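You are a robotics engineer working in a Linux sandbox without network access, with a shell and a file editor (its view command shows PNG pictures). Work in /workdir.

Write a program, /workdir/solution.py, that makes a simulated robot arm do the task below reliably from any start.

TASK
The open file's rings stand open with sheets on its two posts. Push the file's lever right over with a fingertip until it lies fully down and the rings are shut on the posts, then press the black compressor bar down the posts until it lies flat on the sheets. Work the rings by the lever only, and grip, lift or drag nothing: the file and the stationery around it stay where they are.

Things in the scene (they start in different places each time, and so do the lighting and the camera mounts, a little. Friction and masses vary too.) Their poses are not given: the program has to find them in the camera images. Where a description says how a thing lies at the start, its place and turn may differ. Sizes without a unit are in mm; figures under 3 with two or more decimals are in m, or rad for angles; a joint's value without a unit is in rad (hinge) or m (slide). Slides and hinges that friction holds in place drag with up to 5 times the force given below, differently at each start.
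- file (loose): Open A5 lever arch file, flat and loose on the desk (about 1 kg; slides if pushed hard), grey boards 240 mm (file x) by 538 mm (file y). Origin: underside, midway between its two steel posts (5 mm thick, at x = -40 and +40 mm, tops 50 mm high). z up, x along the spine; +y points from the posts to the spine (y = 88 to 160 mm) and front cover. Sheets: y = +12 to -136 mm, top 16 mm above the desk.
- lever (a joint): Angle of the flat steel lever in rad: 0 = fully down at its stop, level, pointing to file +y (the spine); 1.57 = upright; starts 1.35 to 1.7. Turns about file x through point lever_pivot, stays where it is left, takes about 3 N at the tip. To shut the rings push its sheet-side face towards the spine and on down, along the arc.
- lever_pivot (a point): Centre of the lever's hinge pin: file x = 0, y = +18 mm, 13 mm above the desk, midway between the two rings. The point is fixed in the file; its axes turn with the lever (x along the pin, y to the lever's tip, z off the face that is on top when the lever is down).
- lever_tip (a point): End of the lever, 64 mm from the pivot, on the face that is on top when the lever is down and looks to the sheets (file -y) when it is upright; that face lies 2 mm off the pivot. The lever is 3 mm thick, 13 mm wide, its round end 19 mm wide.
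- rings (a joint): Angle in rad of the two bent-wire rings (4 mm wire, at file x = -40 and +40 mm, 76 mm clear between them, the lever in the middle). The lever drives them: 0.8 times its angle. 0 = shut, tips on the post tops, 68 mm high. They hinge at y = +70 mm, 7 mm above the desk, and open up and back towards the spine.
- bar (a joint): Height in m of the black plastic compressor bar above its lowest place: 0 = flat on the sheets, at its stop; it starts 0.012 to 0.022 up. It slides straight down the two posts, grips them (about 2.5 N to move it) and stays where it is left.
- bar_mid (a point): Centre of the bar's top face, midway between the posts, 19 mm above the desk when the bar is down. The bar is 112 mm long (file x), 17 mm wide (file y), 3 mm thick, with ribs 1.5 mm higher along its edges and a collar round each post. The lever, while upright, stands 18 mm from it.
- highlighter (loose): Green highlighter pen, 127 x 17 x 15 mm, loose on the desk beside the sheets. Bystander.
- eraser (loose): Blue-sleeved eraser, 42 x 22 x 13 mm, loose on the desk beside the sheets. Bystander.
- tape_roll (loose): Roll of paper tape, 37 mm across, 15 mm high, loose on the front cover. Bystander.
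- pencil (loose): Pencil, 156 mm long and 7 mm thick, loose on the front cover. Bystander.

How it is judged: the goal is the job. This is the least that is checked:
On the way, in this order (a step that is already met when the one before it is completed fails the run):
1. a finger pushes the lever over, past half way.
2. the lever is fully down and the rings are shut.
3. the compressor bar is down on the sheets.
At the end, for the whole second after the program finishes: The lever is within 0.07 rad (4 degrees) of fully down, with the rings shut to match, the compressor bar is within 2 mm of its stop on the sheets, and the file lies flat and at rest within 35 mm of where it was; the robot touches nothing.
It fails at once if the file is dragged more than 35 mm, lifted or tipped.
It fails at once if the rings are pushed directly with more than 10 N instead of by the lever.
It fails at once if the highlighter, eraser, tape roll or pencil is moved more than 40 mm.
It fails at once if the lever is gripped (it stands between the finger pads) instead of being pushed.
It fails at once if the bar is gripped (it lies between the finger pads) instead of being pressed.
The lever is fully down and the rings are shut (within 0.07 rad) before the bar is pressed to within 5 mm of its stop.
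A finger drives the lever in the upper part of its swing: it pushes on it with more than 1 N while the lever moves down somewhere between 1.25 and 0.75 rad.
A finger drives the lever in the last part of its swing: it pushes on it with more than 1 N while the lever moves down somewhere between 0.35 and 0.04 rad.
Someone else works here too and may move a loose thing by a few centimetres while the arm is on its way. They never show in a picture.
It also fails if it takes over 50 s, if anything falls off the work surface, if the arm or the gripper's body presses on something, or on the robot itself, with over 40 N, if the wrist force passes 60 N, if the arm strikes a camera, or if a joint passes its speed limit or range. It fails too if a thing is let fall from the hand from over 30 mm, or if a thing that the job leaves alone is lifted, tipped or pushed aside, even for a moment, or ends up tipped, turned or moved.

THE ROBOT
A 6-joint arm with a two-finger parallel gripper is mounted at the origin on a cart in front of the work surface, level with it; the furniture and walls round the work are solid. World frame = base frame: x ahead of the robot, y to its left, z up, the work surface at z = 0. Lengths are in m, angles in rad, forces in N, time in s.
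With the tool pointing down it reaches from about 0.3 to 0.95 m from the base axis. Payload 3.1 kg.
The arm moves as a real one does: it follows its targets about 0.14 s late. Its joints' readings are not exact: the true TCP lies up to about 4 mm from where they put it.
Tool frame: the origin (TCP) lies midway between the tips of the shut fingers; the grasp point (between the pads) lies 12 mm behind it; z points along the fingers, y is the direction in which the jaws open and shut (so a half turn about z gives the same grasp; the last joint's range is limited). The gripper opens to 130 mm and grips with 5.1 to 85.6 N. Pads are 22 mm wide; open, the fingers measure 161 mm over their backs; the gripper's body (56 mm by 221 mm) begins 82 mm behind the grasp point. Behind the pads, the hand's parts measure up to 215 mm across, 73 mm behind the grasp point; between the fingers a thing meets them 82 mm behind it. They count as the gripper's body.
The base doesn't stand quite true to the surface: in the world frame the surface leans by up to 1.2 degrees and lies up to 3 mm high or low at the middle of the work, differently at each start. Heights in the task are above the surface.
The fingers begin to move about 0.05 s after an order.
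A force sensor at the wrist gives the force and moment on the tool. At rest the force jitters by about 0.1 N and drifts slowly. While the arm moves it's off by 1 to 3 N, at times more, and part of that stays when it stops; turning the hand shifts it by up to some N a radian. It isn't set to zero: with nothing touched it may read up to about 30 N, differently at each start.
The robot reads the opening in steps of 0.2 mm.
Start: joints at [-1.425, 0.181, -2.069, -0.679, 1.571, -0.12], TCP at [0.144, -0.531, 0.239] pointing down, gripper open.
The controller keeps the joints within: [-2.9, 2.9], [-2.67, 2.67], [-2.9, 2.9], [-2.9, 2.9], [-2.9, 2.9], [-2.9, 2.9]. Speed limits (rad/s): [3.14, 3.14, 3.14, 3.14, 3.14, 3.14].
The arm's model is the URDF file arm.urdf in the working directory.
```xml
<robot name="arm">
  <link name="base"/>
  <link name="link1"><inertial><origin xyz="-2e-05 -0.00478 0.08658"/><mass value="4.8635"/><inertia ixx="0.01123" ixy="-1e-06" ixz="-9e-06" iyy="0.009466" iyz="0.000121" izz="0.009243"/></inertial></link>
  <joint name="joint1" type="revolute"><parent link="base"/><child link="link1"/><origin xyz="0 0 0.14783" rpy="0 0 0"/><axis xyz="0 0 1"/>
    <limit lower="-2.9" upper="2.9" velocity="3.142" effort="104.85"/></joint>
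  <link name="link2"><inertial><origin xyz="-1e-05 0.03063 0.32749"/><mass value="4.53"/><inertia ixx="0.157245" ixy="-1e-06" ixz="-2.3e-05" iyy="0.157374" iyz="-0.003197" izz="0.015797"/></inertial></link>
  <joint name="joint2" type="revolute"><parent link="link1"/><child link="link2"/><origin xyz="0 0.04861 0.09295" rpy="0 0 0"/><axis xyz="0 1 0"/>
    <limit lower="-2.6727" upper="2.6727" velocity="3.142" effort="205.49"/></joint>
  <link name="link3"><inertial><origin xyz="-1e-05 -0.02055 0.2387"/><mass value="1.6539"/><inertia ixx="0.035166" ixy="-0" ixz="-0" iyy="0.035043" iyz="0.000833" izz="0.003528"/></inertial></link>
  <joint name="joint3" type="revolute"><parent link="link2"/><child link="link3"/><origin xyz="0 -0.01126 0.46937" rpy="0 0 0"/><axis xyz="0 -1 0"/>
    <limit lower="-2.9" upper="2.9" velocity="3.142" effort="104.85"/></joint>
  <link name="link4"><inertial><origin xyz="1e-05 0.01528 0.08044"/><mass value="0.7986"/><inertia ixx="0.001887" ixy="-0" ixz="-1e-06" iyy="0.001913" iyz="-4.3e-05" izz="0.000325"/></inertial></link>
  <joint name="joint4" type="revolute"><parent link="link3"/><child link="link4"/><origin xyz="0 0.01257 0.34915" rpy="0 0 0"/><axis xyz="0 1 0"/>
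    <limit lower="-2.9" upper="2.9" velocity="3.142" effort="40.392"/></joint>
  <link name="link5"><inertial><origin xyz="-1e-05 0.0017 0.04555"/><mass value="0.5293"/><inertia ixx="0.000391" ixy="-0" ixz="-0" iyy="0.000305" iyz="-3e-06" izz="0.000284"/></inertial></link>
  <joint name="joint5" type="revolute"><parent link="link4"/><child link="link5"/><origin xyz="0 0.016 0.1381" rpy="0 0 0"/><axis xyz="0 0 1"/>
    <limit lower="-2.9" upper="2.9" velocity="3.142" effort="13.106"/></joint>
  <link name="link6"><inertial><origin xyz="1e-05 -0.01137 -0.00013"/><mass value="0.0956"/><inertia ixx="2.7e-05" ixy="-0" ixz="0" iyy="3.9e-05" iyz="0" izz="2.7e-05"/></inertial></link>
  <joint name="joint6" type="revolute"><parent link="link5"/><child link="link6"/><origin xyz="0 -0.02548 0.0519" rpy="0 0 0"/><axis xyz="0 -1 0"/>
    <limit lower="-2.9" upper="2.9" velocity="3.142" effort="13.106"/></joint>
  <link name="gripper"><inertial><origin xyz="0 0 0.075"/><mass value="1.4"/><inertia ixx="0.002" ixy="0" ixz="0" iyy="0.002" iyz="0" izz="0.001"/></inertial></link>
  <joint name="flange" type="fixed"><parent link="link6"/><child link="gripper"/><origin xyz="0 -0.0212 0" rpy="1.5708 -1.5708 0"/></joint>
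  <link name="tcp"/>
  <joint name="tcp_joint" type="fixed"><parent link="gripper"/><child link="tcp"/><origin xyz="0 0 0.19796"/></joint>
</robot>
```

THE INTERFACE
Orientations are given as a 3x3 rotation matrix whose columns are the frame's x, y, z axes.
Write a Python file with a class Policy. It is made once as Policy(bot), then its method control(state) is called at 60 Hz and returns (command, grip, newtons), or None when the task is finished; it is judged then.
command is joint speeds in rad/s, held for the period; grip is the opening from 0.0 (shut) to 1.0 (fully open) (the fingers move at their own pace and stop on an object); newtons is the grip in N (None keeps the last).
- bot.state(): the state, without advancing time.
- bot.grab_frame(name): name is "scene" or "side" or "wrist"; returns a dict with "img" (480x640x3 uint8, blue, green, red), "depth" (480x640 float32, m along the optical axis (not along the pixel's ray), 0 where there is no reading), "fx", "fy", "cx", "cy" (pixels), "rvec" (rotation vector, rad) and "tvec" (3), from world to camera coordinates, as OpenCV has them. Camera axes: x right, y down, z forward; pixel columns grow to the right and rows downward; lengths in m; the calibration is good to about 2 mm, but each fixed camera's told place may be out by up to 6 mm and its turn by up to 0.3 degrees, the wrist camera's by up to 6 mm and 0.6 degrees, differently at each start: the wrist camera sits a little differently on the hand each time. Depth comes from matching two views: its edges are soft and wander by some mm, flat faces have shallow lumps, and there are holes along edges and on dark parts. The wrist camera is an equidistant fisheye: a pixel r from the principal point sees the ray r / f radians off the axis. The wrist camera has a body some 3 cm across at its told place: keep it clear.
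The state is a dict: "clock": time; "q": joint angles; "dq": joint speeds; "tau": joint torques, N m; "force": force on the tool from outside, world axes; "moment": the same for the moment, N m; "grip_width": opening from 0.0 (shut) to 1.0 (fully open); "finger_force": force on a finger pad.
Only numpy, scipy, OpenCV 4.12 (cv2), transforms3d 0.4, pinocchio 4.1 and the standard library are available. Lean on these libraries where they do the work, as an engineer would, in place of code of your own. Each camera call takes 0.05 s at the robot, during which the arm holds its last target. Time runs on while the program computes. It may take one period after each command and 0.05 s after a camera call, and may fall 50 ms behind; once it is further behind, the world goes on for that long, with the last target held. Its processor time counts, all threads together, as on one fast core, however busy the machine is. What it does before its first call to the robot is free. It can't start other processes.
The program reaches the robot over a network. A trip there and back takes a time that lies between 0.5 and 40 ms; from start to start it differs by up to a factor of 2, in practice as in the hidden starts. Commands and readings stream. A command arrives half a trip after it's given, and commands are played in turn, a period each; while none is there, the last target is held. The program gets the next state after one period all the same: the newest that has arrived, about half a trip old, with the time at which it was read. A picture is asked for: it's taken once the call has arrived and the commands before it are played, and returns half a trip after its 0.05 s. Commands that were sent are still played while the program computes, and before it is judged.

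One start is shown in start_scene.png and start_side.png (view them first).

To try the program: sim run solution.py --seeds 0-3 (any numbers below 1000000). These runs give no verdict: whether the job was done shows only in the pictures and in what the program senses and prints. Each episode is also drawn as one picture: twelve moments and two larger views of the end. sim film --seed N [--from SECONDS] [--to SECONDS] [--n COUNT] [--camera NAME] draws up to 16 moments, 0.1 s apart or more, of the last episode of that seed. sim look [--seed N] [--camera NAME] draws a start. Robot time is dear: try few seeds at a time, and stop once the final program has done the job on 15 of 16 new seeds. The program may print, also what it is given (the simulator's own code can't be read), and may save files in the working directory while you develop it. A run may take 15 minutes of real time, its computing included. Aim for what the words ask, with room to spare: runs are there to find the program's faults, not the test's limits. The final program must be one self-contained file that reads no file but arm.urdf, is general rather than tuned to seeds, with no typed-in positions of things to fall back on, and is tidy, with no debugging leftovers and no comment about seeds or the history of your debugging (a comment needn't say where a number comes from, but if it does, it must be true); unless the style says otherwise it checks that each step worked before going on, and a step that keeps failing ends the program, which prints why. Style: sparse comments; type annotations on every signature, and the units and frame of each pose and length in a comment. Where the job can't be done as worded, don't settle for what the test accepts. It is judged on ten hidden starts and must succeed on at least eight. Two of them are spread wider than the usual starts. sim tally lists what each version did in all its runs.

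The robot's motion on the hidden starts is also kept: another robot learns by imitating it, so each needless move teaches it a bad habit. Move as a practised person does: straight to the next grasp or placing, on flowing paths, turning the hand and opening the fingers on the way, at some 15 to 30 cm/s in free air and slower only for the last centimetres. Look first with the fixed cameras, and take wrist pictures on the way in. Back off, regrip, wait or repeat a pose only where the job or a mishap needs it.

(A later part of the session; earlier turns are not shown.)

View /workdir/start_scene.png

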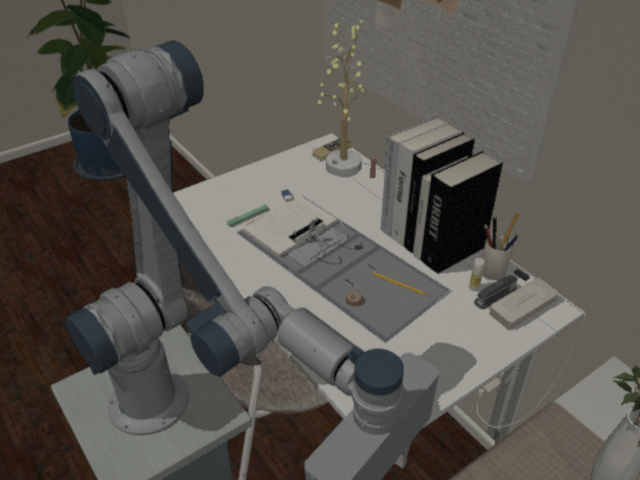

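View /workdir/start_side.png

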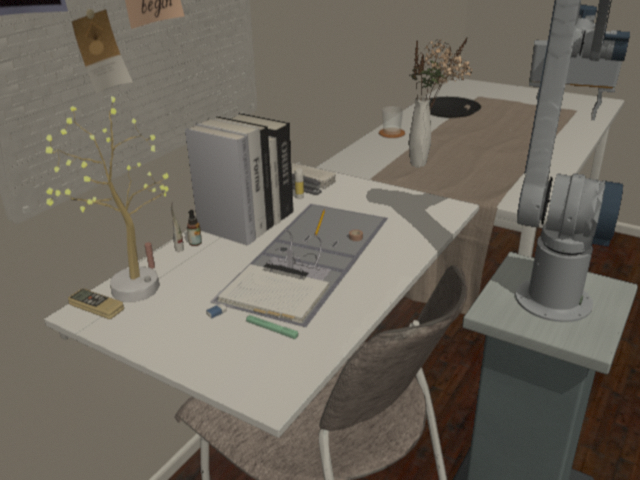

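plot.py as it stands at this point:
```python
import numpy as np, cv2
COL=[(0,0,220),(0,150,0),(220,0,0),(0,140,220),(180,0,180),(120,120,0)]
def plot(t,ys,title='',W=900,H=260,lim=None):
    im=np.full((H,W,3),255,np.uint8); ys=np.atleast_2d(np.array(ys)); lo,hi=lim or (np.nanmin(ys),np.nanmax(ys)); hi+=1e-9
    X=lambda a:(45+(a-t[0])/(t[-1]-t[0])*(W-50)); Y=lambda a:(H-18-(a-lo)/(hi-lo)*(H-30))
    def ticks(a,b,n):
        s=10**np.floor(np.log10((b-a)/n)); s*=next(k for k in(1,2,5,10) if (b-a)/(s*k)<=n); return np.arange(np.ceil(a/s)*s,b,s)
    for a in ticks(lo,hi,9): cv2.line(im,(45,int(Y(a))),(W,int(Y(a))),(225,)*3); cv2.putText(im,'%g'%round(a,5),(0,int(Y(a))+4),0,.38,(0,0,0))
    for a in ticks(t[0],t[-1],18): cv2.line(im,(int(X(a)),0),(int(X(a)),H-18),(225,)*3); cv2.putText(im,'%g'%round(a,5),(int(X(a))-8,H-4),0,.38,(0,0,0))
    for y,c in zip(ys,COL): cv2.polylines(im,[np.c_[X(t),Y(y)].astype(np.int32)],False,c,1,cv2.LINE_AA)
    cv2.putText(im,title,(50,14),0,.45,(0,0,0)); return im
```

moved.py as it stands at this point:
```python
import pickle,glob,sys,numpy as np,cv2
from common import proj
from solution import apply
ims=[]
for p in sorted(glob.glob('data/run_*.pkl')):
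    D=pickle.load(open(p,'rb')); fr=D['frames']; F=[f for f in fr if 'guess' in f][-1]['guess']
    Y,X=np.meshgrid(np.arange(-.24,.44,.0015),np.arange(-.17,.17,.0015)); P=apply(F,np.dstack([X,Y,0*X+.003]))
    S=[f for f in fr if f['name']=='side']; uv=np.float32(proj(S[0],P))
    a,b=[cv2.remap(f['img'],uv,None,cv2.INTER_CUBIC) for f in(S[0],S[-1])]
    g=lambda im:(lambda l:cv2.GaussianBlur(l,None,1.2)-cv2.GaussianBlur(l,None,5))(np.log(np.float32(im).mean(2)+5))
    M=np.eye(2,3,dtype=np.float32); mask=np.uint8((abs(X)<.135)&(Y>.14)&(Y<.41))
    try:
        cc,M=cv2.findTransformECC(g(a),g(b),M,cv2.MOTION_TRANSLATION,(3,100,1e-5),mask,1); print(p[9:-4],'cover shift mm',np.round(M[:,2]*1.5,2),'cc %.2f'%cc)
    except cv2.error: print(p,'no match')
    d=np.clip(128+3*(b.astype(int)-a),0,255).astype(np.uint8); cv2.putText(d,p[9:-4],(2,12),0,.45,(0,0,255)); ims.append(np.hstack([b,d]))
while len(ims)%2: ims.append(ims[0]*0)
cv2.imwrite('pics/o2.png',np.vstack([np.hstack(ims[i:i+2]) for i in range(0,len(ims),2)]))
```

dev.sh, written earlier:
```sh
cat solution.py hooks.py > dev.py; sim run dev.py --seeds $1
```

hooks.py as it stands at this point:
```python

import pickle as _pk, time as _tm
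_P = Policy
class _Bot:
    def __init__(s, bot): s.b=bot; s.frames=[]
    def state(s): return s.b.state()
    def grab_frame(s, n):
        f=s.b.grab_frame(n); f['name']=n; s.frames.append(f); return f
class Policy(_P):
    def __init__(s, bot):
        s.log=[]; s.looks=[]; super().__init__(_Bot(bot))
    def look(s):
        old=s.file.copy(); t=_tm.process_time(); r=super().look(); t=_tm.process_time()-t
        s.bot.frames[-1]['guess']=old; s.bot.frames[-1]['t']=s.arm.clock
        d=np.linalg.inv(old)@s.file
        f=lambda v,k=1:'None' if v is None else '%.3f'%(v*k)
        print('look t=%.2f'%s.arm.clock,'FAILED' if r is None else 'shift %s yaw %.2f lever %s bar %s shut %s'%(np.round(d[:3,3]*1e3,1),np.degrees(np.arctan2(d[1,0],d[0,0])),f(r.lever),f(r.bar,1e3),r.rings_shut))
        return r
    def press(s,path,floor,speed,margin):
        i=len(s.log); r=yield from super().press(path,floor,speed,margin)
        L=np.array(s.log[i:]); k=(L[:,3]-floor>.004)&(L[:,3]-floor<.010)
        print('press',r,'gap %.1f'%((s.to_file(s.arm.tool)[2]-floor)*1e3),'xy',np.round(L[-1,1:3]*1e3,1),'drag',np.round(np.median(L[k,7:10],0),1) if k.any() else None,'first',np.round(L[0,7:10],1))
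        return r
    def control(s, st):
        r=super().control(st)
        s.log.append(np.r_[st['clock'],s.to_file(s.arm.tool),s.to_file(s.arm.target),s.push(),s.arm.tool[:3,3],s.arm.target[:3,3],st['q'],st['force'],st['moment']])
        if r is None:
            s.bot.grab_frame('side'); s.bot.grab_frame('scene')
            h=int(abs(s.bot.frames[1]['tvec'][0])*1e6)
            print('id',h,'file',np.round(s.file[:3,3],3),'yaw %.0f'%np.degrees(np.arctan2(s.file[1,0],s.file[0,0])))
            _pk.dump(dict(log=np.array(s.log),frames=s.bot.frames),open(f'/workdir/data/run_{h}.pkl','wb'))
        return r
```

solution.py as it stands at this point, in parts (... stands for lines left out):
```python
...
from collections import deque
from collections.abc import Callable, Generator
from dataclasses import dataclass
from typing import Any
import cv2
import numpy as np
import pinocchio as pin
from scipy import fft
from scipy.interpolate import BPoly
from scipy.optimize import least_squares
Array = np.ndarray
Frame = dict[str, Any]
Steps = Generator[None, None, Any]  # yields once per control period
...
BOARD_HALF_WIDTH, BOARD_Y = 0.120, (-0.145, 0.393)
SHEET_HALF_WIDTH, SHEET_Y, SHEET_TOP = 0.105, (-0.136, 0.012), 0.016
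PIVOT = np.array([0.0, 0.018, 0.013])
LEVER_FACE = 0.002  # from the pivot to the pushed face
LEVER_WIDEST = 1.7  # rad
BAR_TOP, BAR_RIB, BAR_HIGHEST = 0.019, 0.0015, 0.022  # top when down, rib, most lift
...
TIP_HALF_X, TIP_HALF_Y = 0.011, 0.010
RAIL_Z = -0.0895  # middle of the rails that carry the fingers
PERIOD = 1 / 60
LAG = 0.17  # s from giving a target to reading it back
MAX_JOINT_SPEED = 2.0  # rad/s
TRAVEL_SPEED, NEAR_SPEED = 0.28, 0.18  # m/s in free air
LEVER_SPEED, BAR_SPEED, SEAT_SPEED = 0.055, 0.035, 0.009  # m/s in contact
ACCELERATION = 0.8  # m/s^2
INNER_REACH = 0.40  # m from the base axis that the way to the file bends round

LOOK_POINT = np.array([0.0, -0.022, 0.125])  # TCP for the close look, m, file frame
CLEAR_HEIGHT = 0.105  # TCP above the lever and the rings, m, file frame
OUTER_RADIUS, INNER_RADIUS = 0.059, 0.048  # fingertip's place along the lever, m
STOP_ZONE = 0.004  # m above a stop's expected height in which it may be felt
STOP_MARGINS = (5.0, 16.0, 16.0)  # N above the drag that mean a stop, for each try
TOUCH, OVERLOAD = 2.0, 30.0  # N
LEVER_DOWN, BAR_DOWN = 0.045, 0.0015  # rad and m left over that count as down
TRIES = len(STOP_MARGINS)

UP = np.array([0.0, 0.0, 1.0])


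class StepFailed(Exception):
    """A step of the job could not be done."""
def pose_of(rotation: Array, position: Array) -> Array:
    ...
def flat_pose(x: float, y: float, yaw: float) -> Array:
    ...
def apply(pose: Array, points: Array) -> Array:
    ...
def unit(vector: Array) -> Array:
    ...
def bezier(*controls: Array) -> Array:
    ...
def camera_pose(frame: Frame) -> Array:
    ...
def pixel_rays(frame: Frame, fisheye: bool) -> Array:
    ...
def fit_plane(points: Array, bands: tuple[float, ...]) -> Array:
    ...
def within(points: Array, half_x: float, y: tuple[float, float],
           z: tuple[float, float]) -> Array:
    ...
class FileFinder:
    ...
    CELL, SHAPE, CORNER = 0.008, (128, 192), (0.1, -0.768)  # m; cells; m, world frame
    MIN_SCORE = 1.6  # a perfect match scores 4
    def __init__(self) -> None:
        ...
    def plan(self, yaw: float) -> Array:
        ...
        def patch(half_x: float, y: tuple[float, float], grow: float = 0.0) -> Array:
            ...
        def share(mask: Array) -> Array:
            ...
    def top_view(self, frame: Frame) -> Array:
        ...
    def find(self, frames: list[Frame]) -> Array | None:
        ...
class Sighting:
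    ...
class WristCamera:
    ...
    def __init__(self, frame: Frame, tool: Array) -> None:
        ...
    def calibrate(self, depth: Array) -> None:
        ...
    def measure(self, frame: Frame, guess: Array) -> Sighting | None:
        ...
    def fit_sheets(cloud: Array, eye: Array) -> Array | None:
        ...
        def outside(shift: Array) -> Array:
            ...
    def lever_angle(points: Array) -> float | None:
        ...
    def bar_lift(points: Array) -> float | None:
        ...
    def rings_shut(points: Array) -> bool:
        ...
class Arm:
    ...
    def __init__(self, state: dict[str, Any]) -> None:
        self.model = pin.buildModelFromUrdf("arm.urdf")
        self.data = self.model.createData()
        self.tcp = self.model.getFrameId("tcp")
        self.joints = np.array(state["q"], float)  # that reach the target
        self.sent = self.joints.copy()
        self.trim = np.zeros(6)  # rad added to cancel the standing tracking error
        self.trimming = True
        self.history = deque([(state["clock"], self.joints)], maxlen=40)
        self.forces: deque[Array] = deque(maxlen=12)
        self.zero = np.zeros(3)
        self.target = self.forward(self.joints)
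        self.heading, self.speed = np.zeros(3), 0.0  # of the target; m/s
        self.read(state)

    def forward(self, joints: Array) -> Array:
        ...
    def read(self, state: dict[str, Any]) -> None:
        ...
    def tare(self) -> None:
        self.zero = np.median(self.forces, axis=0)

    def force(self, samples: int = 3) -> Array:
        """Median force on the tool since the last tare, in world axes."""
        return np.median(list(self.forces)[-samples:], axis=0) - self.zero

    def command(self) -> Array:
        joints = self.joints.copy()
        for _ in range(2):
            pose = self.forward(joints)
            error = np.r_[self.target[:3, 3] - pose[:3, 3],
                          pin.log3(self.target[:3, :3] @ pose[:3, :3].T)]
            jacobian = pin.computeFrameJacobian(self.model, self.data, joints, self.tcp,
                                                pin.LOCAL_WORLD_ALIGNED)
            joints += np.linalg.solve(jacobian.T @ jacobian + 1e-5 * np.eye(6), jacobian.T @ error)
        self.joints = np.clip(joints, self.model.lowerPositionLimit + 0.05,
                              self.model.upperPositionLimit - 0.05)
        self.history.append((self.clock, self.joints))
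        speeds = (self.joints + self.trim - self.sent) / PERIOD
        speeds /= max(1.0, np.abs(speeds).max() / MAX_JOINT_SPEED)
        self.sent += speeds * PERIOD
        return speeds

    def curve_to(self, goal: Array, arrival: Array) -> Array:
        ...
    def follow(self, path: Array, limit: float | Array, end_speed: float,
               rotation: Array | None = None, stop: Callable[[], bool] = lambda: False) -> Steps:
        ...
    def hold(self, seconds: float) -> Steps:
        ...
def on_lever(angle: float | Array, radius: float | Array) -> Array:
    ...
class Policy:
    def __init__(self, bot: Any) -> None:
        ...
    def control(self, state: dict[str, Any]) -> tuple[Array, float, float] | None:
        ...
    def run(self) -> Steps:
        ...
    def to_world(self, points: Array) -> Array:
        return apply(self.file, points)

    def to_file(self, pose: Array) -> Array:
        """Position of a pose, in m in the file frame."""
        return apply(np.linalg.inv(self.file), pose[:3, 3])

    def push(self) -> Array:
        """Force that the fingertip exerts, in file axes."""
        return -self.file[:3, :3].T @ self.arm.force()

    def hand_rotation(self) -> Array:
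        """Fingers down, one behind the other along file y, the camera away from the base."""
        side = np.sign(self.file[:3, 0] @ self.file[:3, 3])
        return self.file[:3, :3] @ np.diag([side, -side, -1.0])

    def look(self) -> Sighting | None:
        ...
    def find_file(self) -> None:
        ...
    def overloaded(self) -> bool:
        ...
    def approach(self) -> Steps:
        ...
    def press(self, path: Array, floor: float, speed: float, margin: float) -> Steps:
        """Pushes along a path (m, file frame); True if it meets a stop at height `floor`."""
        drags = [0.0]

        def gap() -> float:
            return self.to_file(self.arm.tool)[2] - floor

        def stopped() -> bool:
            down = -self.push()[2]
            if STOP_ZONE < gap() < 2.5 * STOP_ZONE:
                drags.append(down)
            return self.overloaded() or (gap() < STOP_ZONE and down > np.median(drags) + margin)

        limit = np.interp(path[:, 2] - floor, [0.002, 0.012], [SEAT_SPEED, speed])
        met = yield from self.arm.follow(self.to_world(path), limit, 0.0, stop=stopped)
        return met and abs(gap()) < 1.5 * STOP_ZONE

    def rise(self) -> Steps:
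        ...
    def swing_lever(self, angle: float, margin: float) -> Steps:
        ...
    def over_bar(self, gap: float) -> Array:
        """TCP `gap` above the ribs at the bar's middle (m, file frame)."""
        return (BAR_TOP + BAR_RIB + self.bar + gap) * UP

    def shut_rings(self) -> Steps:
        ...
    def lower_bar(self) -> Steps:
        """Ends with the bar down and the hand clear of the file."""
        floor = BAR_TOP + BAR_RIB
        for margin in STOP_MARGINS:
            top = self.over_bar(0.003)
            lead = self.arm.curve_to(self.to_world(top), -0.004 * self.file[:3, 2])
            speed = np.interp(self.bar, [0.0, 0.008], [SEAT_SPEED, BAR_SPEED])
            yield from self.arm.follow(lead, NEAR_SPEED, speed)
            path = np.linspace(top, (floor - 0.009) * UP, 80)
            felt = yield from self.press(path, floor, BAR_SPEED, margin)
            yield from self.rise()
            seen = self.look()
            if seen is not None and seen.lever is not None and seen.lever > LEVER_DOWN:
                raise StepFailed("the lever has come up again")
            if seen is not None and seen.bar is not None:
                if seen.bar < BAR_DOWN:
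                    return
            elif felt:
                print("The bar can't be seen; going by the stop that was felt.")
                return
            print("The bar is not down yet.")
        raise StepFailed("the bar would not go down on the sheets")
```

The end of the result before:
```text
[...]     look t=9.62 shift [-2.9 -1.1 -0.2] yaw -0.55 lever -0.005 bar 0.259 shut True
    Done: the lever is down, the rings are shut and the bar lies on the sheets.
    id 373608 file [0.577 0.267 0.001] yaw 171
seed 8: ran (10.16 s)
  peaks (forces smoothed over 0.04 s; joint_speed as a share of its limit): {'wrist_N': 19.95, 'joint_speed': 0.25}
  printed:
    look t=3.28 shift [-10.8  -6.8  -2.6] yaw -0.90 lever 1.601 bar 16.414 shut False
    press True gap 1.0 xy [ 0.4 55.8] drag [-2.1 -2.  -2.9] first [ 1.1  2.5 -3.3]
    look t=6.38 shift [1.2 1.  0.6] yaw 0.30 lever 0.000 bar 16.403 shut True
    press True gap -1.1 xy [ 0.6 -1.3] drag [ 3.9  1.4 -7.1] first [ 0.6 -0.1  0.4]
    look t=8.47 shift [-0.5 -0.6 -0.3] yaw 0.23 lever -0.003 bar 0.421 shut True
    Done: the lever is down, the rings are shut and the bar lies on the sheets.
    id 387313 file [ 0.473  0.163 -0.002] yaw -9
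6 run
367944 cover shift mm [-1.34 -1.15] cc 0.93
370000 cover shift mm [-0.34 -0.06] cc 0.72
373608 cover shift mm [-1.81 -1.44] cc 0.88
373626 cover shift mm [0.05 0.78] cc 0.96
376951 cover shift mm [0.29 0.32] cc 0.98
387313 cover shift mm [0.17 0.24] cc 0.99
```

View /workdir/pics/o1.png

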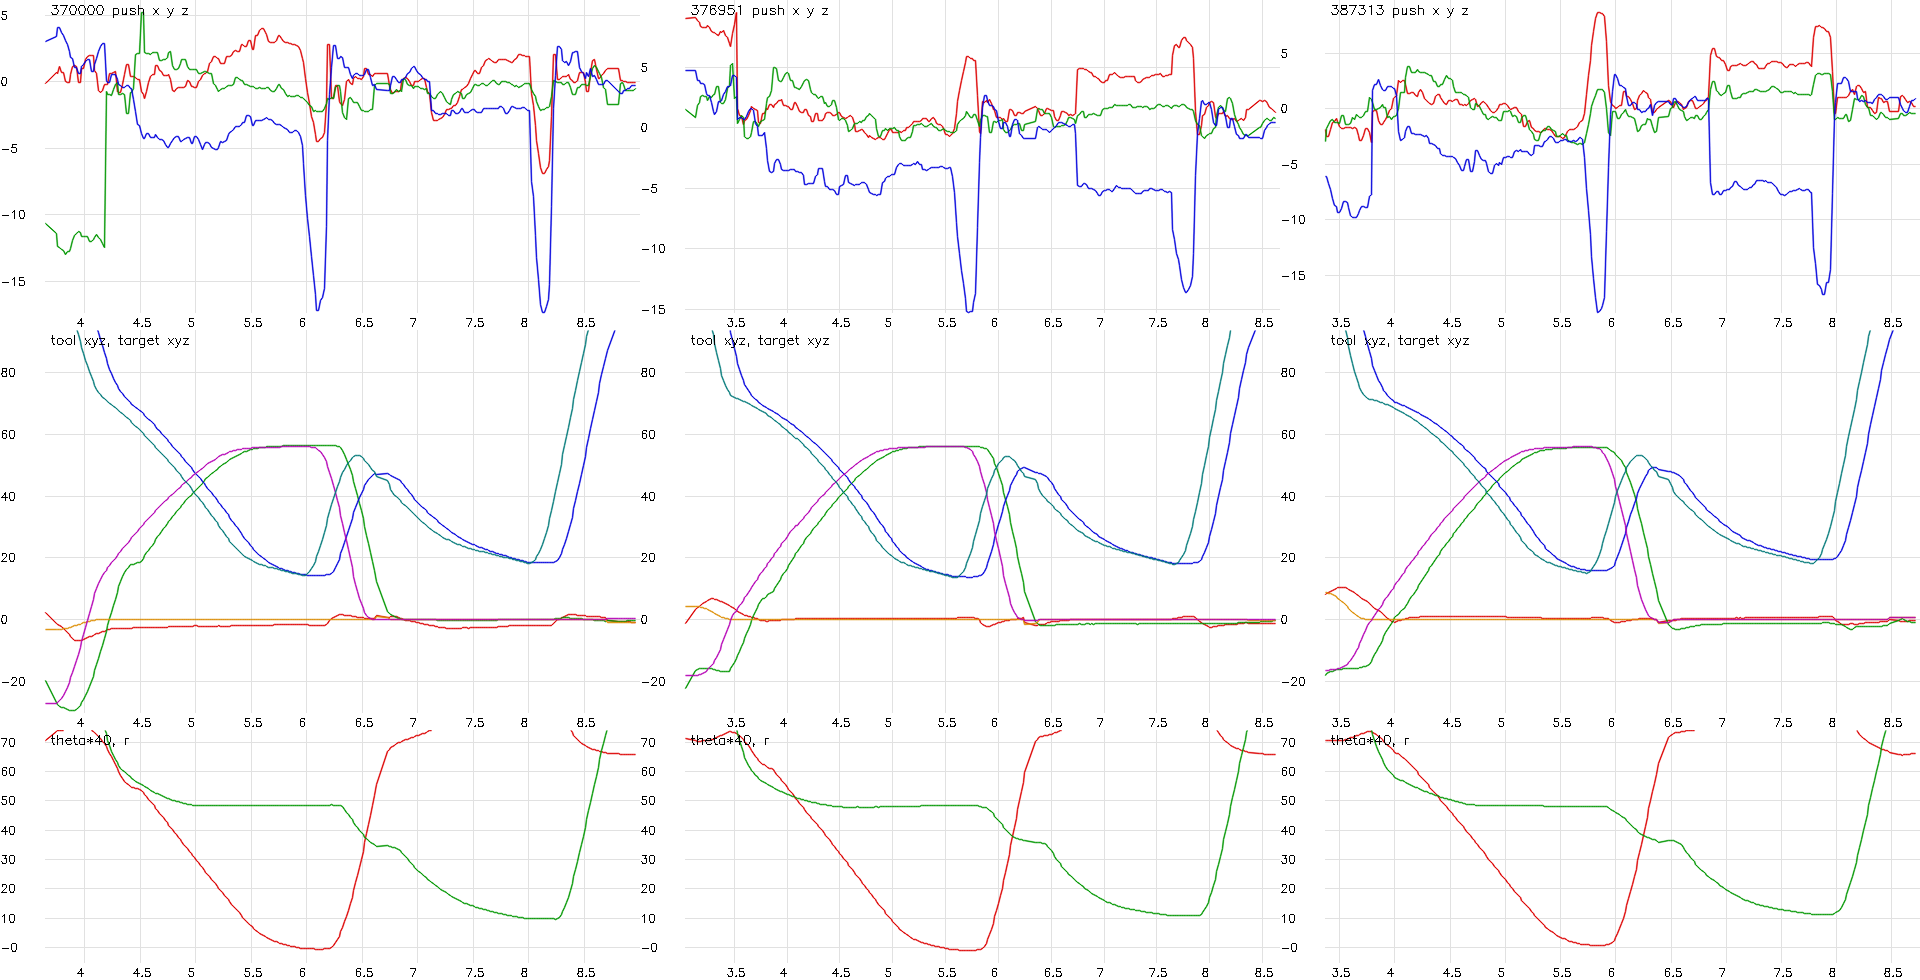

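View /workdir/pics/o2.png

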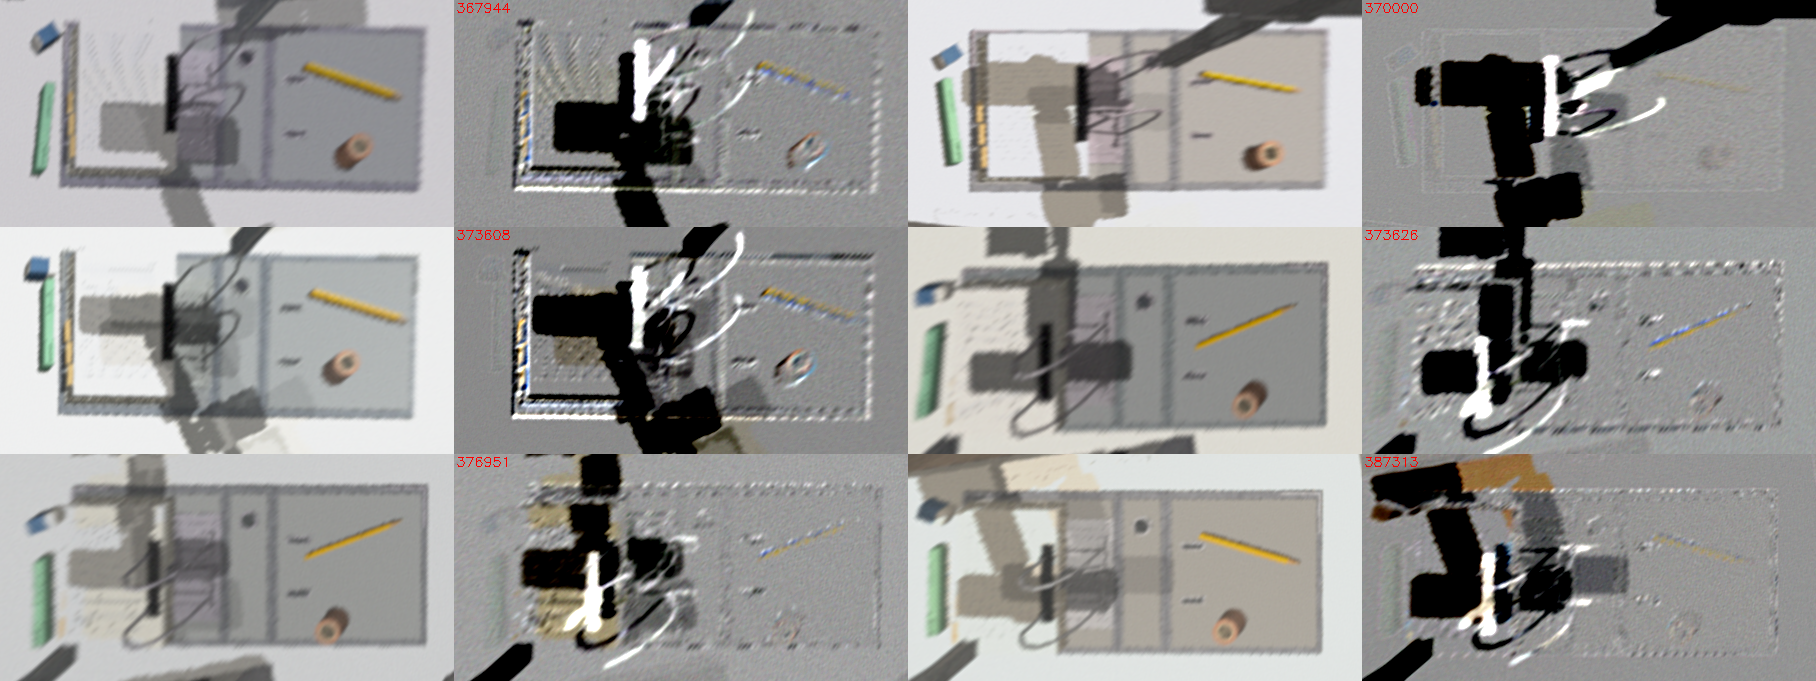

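```bash
cd /workdir; cat > a7.py <<'E'
import sys,pickle,numpy as np,cv2
from plot import plot
cols=[]
for h in sys.argv[1:]:
    L=pickle.load(open(f'data/run_{h}.pkl','rb'))['log']; L=L[L[:,0]>L[-1,0]-4.8]; t=L[:,0]
    cols.append(np.vstack([plot(t,L[:,7:10].T,h+' push x y z',640,330),plot(t,(L[:,[1,2,4,5]]*1e3).T,'tool xy, target xy',640,300,(-7,7)),plot(t,(L[:,[3,6]]*1e3).T,'z',640,300,(10,60))]))
cv2.imwrite('pics/o1.png',np.hstack(cols))
E
python3 a7.py 367944 373608 373626
```

View /workdir/pics/o1.png

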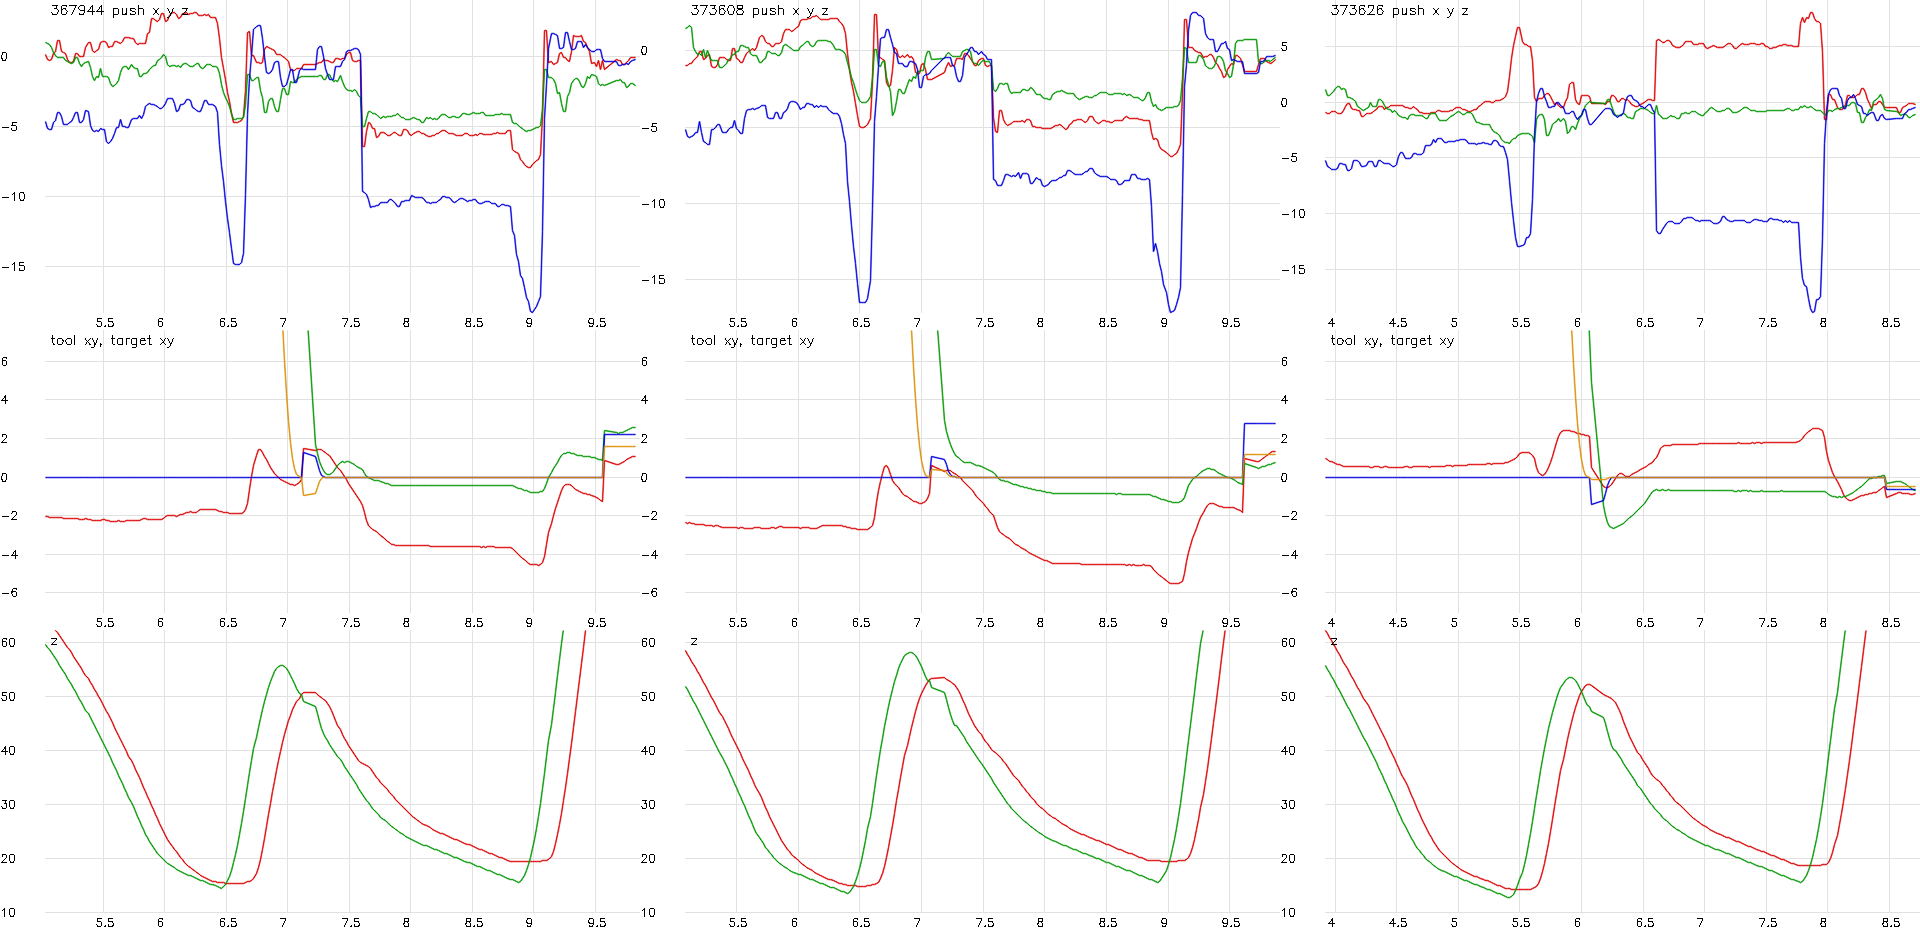

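```bash
cd /workdir; python3 - <<'E'
s=open('solution.py').read()
s=s.replace('''TOUCH, OVERLOAD = 2.0, 30.0  # N
''','''TOUCH, OVERLOAD = 2.0, 30.0  # N
GIVE_RATE, GIVE_FROM, GIVE_LIMIT = 0.002, 1.0, 0.006  # m/s per N; N; m
''')
s=s.replace('''        self.heading, self.speed = np.zeros(3), 0.0  # of the target; m/s
''','''        self.heading, self.speed = np.zeros(3), 0.0  # of the target; m/s
        self.give = np.zeros(3)  # m yielded sideways from the target, world axes
''')
s=s.replace('''self.target[:3, 3] - pose[:3, 3],''','''self.target[:3, 3] + self.give - pose[:3, 3],''')
s=s.replace('''    def command(self)''','''    def give_way(self) -> None:
        """Yields to level force, so that pressing down doesn't shove the file along."""
        side = self.force() * [1, 1, 0]
        self.give += GIVE_RATE * PERIOD * max(np.linalg.norm(side) - GIVE_FROM, 0.0) * unit(side)
        self.give = np.clip(self.give, -GIVE_LIMIT, GIVE_LIMIT)

    def end_giving(self) -> None:
        self.target[:3, 3] += self.give
        self.give = np.zeros(3)

    def command(self)''')
s=s.replace('''        drags = [0.0]

        def gap''','''        drags = [0.0]

        def gap''')
s=s.replace('''            down = -self.push()[2]
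''','''            self.arm.give_way()
            down = self.arm.force() @ self.file[:3, 2]
''')
s=s.replace('''stop=stopped)
''','''stop=stopped)
        self.arm.end_giving()
''')
s=s.replace('''    def push(self) -> Array:
        """Force that the fingertip exerts, in file axes."""
        return -self.file[:3, :3].T @ self.arm.force()

''','')
s=s.replace("BAR_TOP + BAR_RIB\n","BAR_TOP\n").replace("floor - 0.009","floor - 0.008")
s=s.replace("        floor = BAR_TOP\n","").replace("(floor - 0.008)","(BAR_TOP - 0.008)").replace("self.press(path, floor, BAR_SPEED","self.press(path, BAR_TOP, BAR_SPEED")
open('solution.py','w').write(s)
h=open('hooks.py').read()
h=h.replace("    def look(s):","    def push(s): return -s.file[:3,:3].T@s.arm.force()\n    def look(s):").replace("s.to_file(s.arm.target),s.push()","s.to_file(s.arm.target)+s.file[:3,:3].T@s.arm.give,s.push()")
open('hooks.py','w').write(h)
E
rm data/run_*; sh dev.sh 5-7 | grep -v drawn; python3 moved.py;python3 a7.py 367944 373608 370000
```

View /workdir/pics/o1.png

```text
seed 5: ran (10.29 s)
  peaks (forces smoothed over 0.04 s; joint_speed as a share of its limit): {'wrist_N': 20.0, 'joint_speed': 0.25}
  printed:
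    look t=3.64 shift [ 4.   3.6 -0.9] yaw 0.00 lever 1.335 bar 16.338 shut False
    press True gap -0.5 xy [-2.4 56.3] drag [ 2.4 -0.6 -2.9] first [ 0.5  2.2 -4.9]
    look t=6.59 shift [-0.9  0.3  0.6] yaw 0.60 lever -0.003 bar 16.187 shut True
    press True gap -0.5 xy [-1.7  0.2] drag [ 0.7 -0.3 -2.3] first [-0.9 -0.9  0.1]
    look t=8.56 shift [ 0.   0.5 -0.3] yaw 0.12 lever -0.006 bar 0.371 shut True
    Done: the lever is down, the rings are shut and the bar lies on the sheets.
    id 370000 file [ 0.489  0.227 -0.001] yaw -173
seed 6: ran (11.34 s)
  peaks (forces smoothed over 0.04 s; joint_speed as a share of its limit): {'wrist_N': 23.51, 'joint_speed': 0.23}
  printed:
    look t=3.92 shift [ 7.   3.8 -1. ] yaw 0.89 lever 1.624 bar 18.854 shut False
    press True gap 0.4 xy [-2.5 57.3] drag [ 2.3 -0.6 -3.4] first [ 0.2  0.8 -4.3]
    look t=7.09 shift [-1.3  0.8  0.5] yaw 0.82 lever -0.008 bar 18.741 shut True
    press True gap 0.3 xy [-3.3  0. ] drag [  0.2  -0.3 -10.3] first [-0.1 -1.6 -0.9]
    look t=9.62 shift [-0.7 -0.7 -0.2] yaw -0.72 lever -0.002 bar 0.365 shut True
    Done: the lever is down, the rings are shut and the bar lies on the sheets.
    id 367944 file [ 0.607  0.253 -0.001] yaw 172
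seed 7: ran (11.28 s)
  peaks (forces smoothed over 0.04 s; joint_speed as a share of its limit): {'wrist_N': 22.25, 'joint_speed': 0.23}
  printed:
    look t=3.90 shift [6.  7.1 1.1] yaw 0.57 lever 1.425 bar 21.279 shut False
    press True gap -0.0 xy [-2.7 56.3] drag [ 1.4  0.1 -3.8] first [-0.6  1.8 -6.1]
    look t=7.03 shift [-1.1 -0.5  0.2] yaw 0.30 lever -0.003 bar 21.244 shut True
    press True gap 0.5 xy [-3.9 -0.6] drag [-0.1 -0.5 -8.2] first [-1.1 -0.5 -1.5]
    look t=9.57 shift [-1.3 -0.7 -0.1] yaw -0.46 lever -0.005 bar 0.285 shut True
    Done: the lever is down, the rings are shut and the bar lies on the sheets.
    id 373608 file [0.576 0.267 0.001] yaw 171
3 run
367944 cover shift mm [-0.78 -0.53] cc 0.92
370000 cover shift mm [-0.33  0.03] cc 0.71
373608 cover shift mm [-0.74 -0.81] cc 0.86
```

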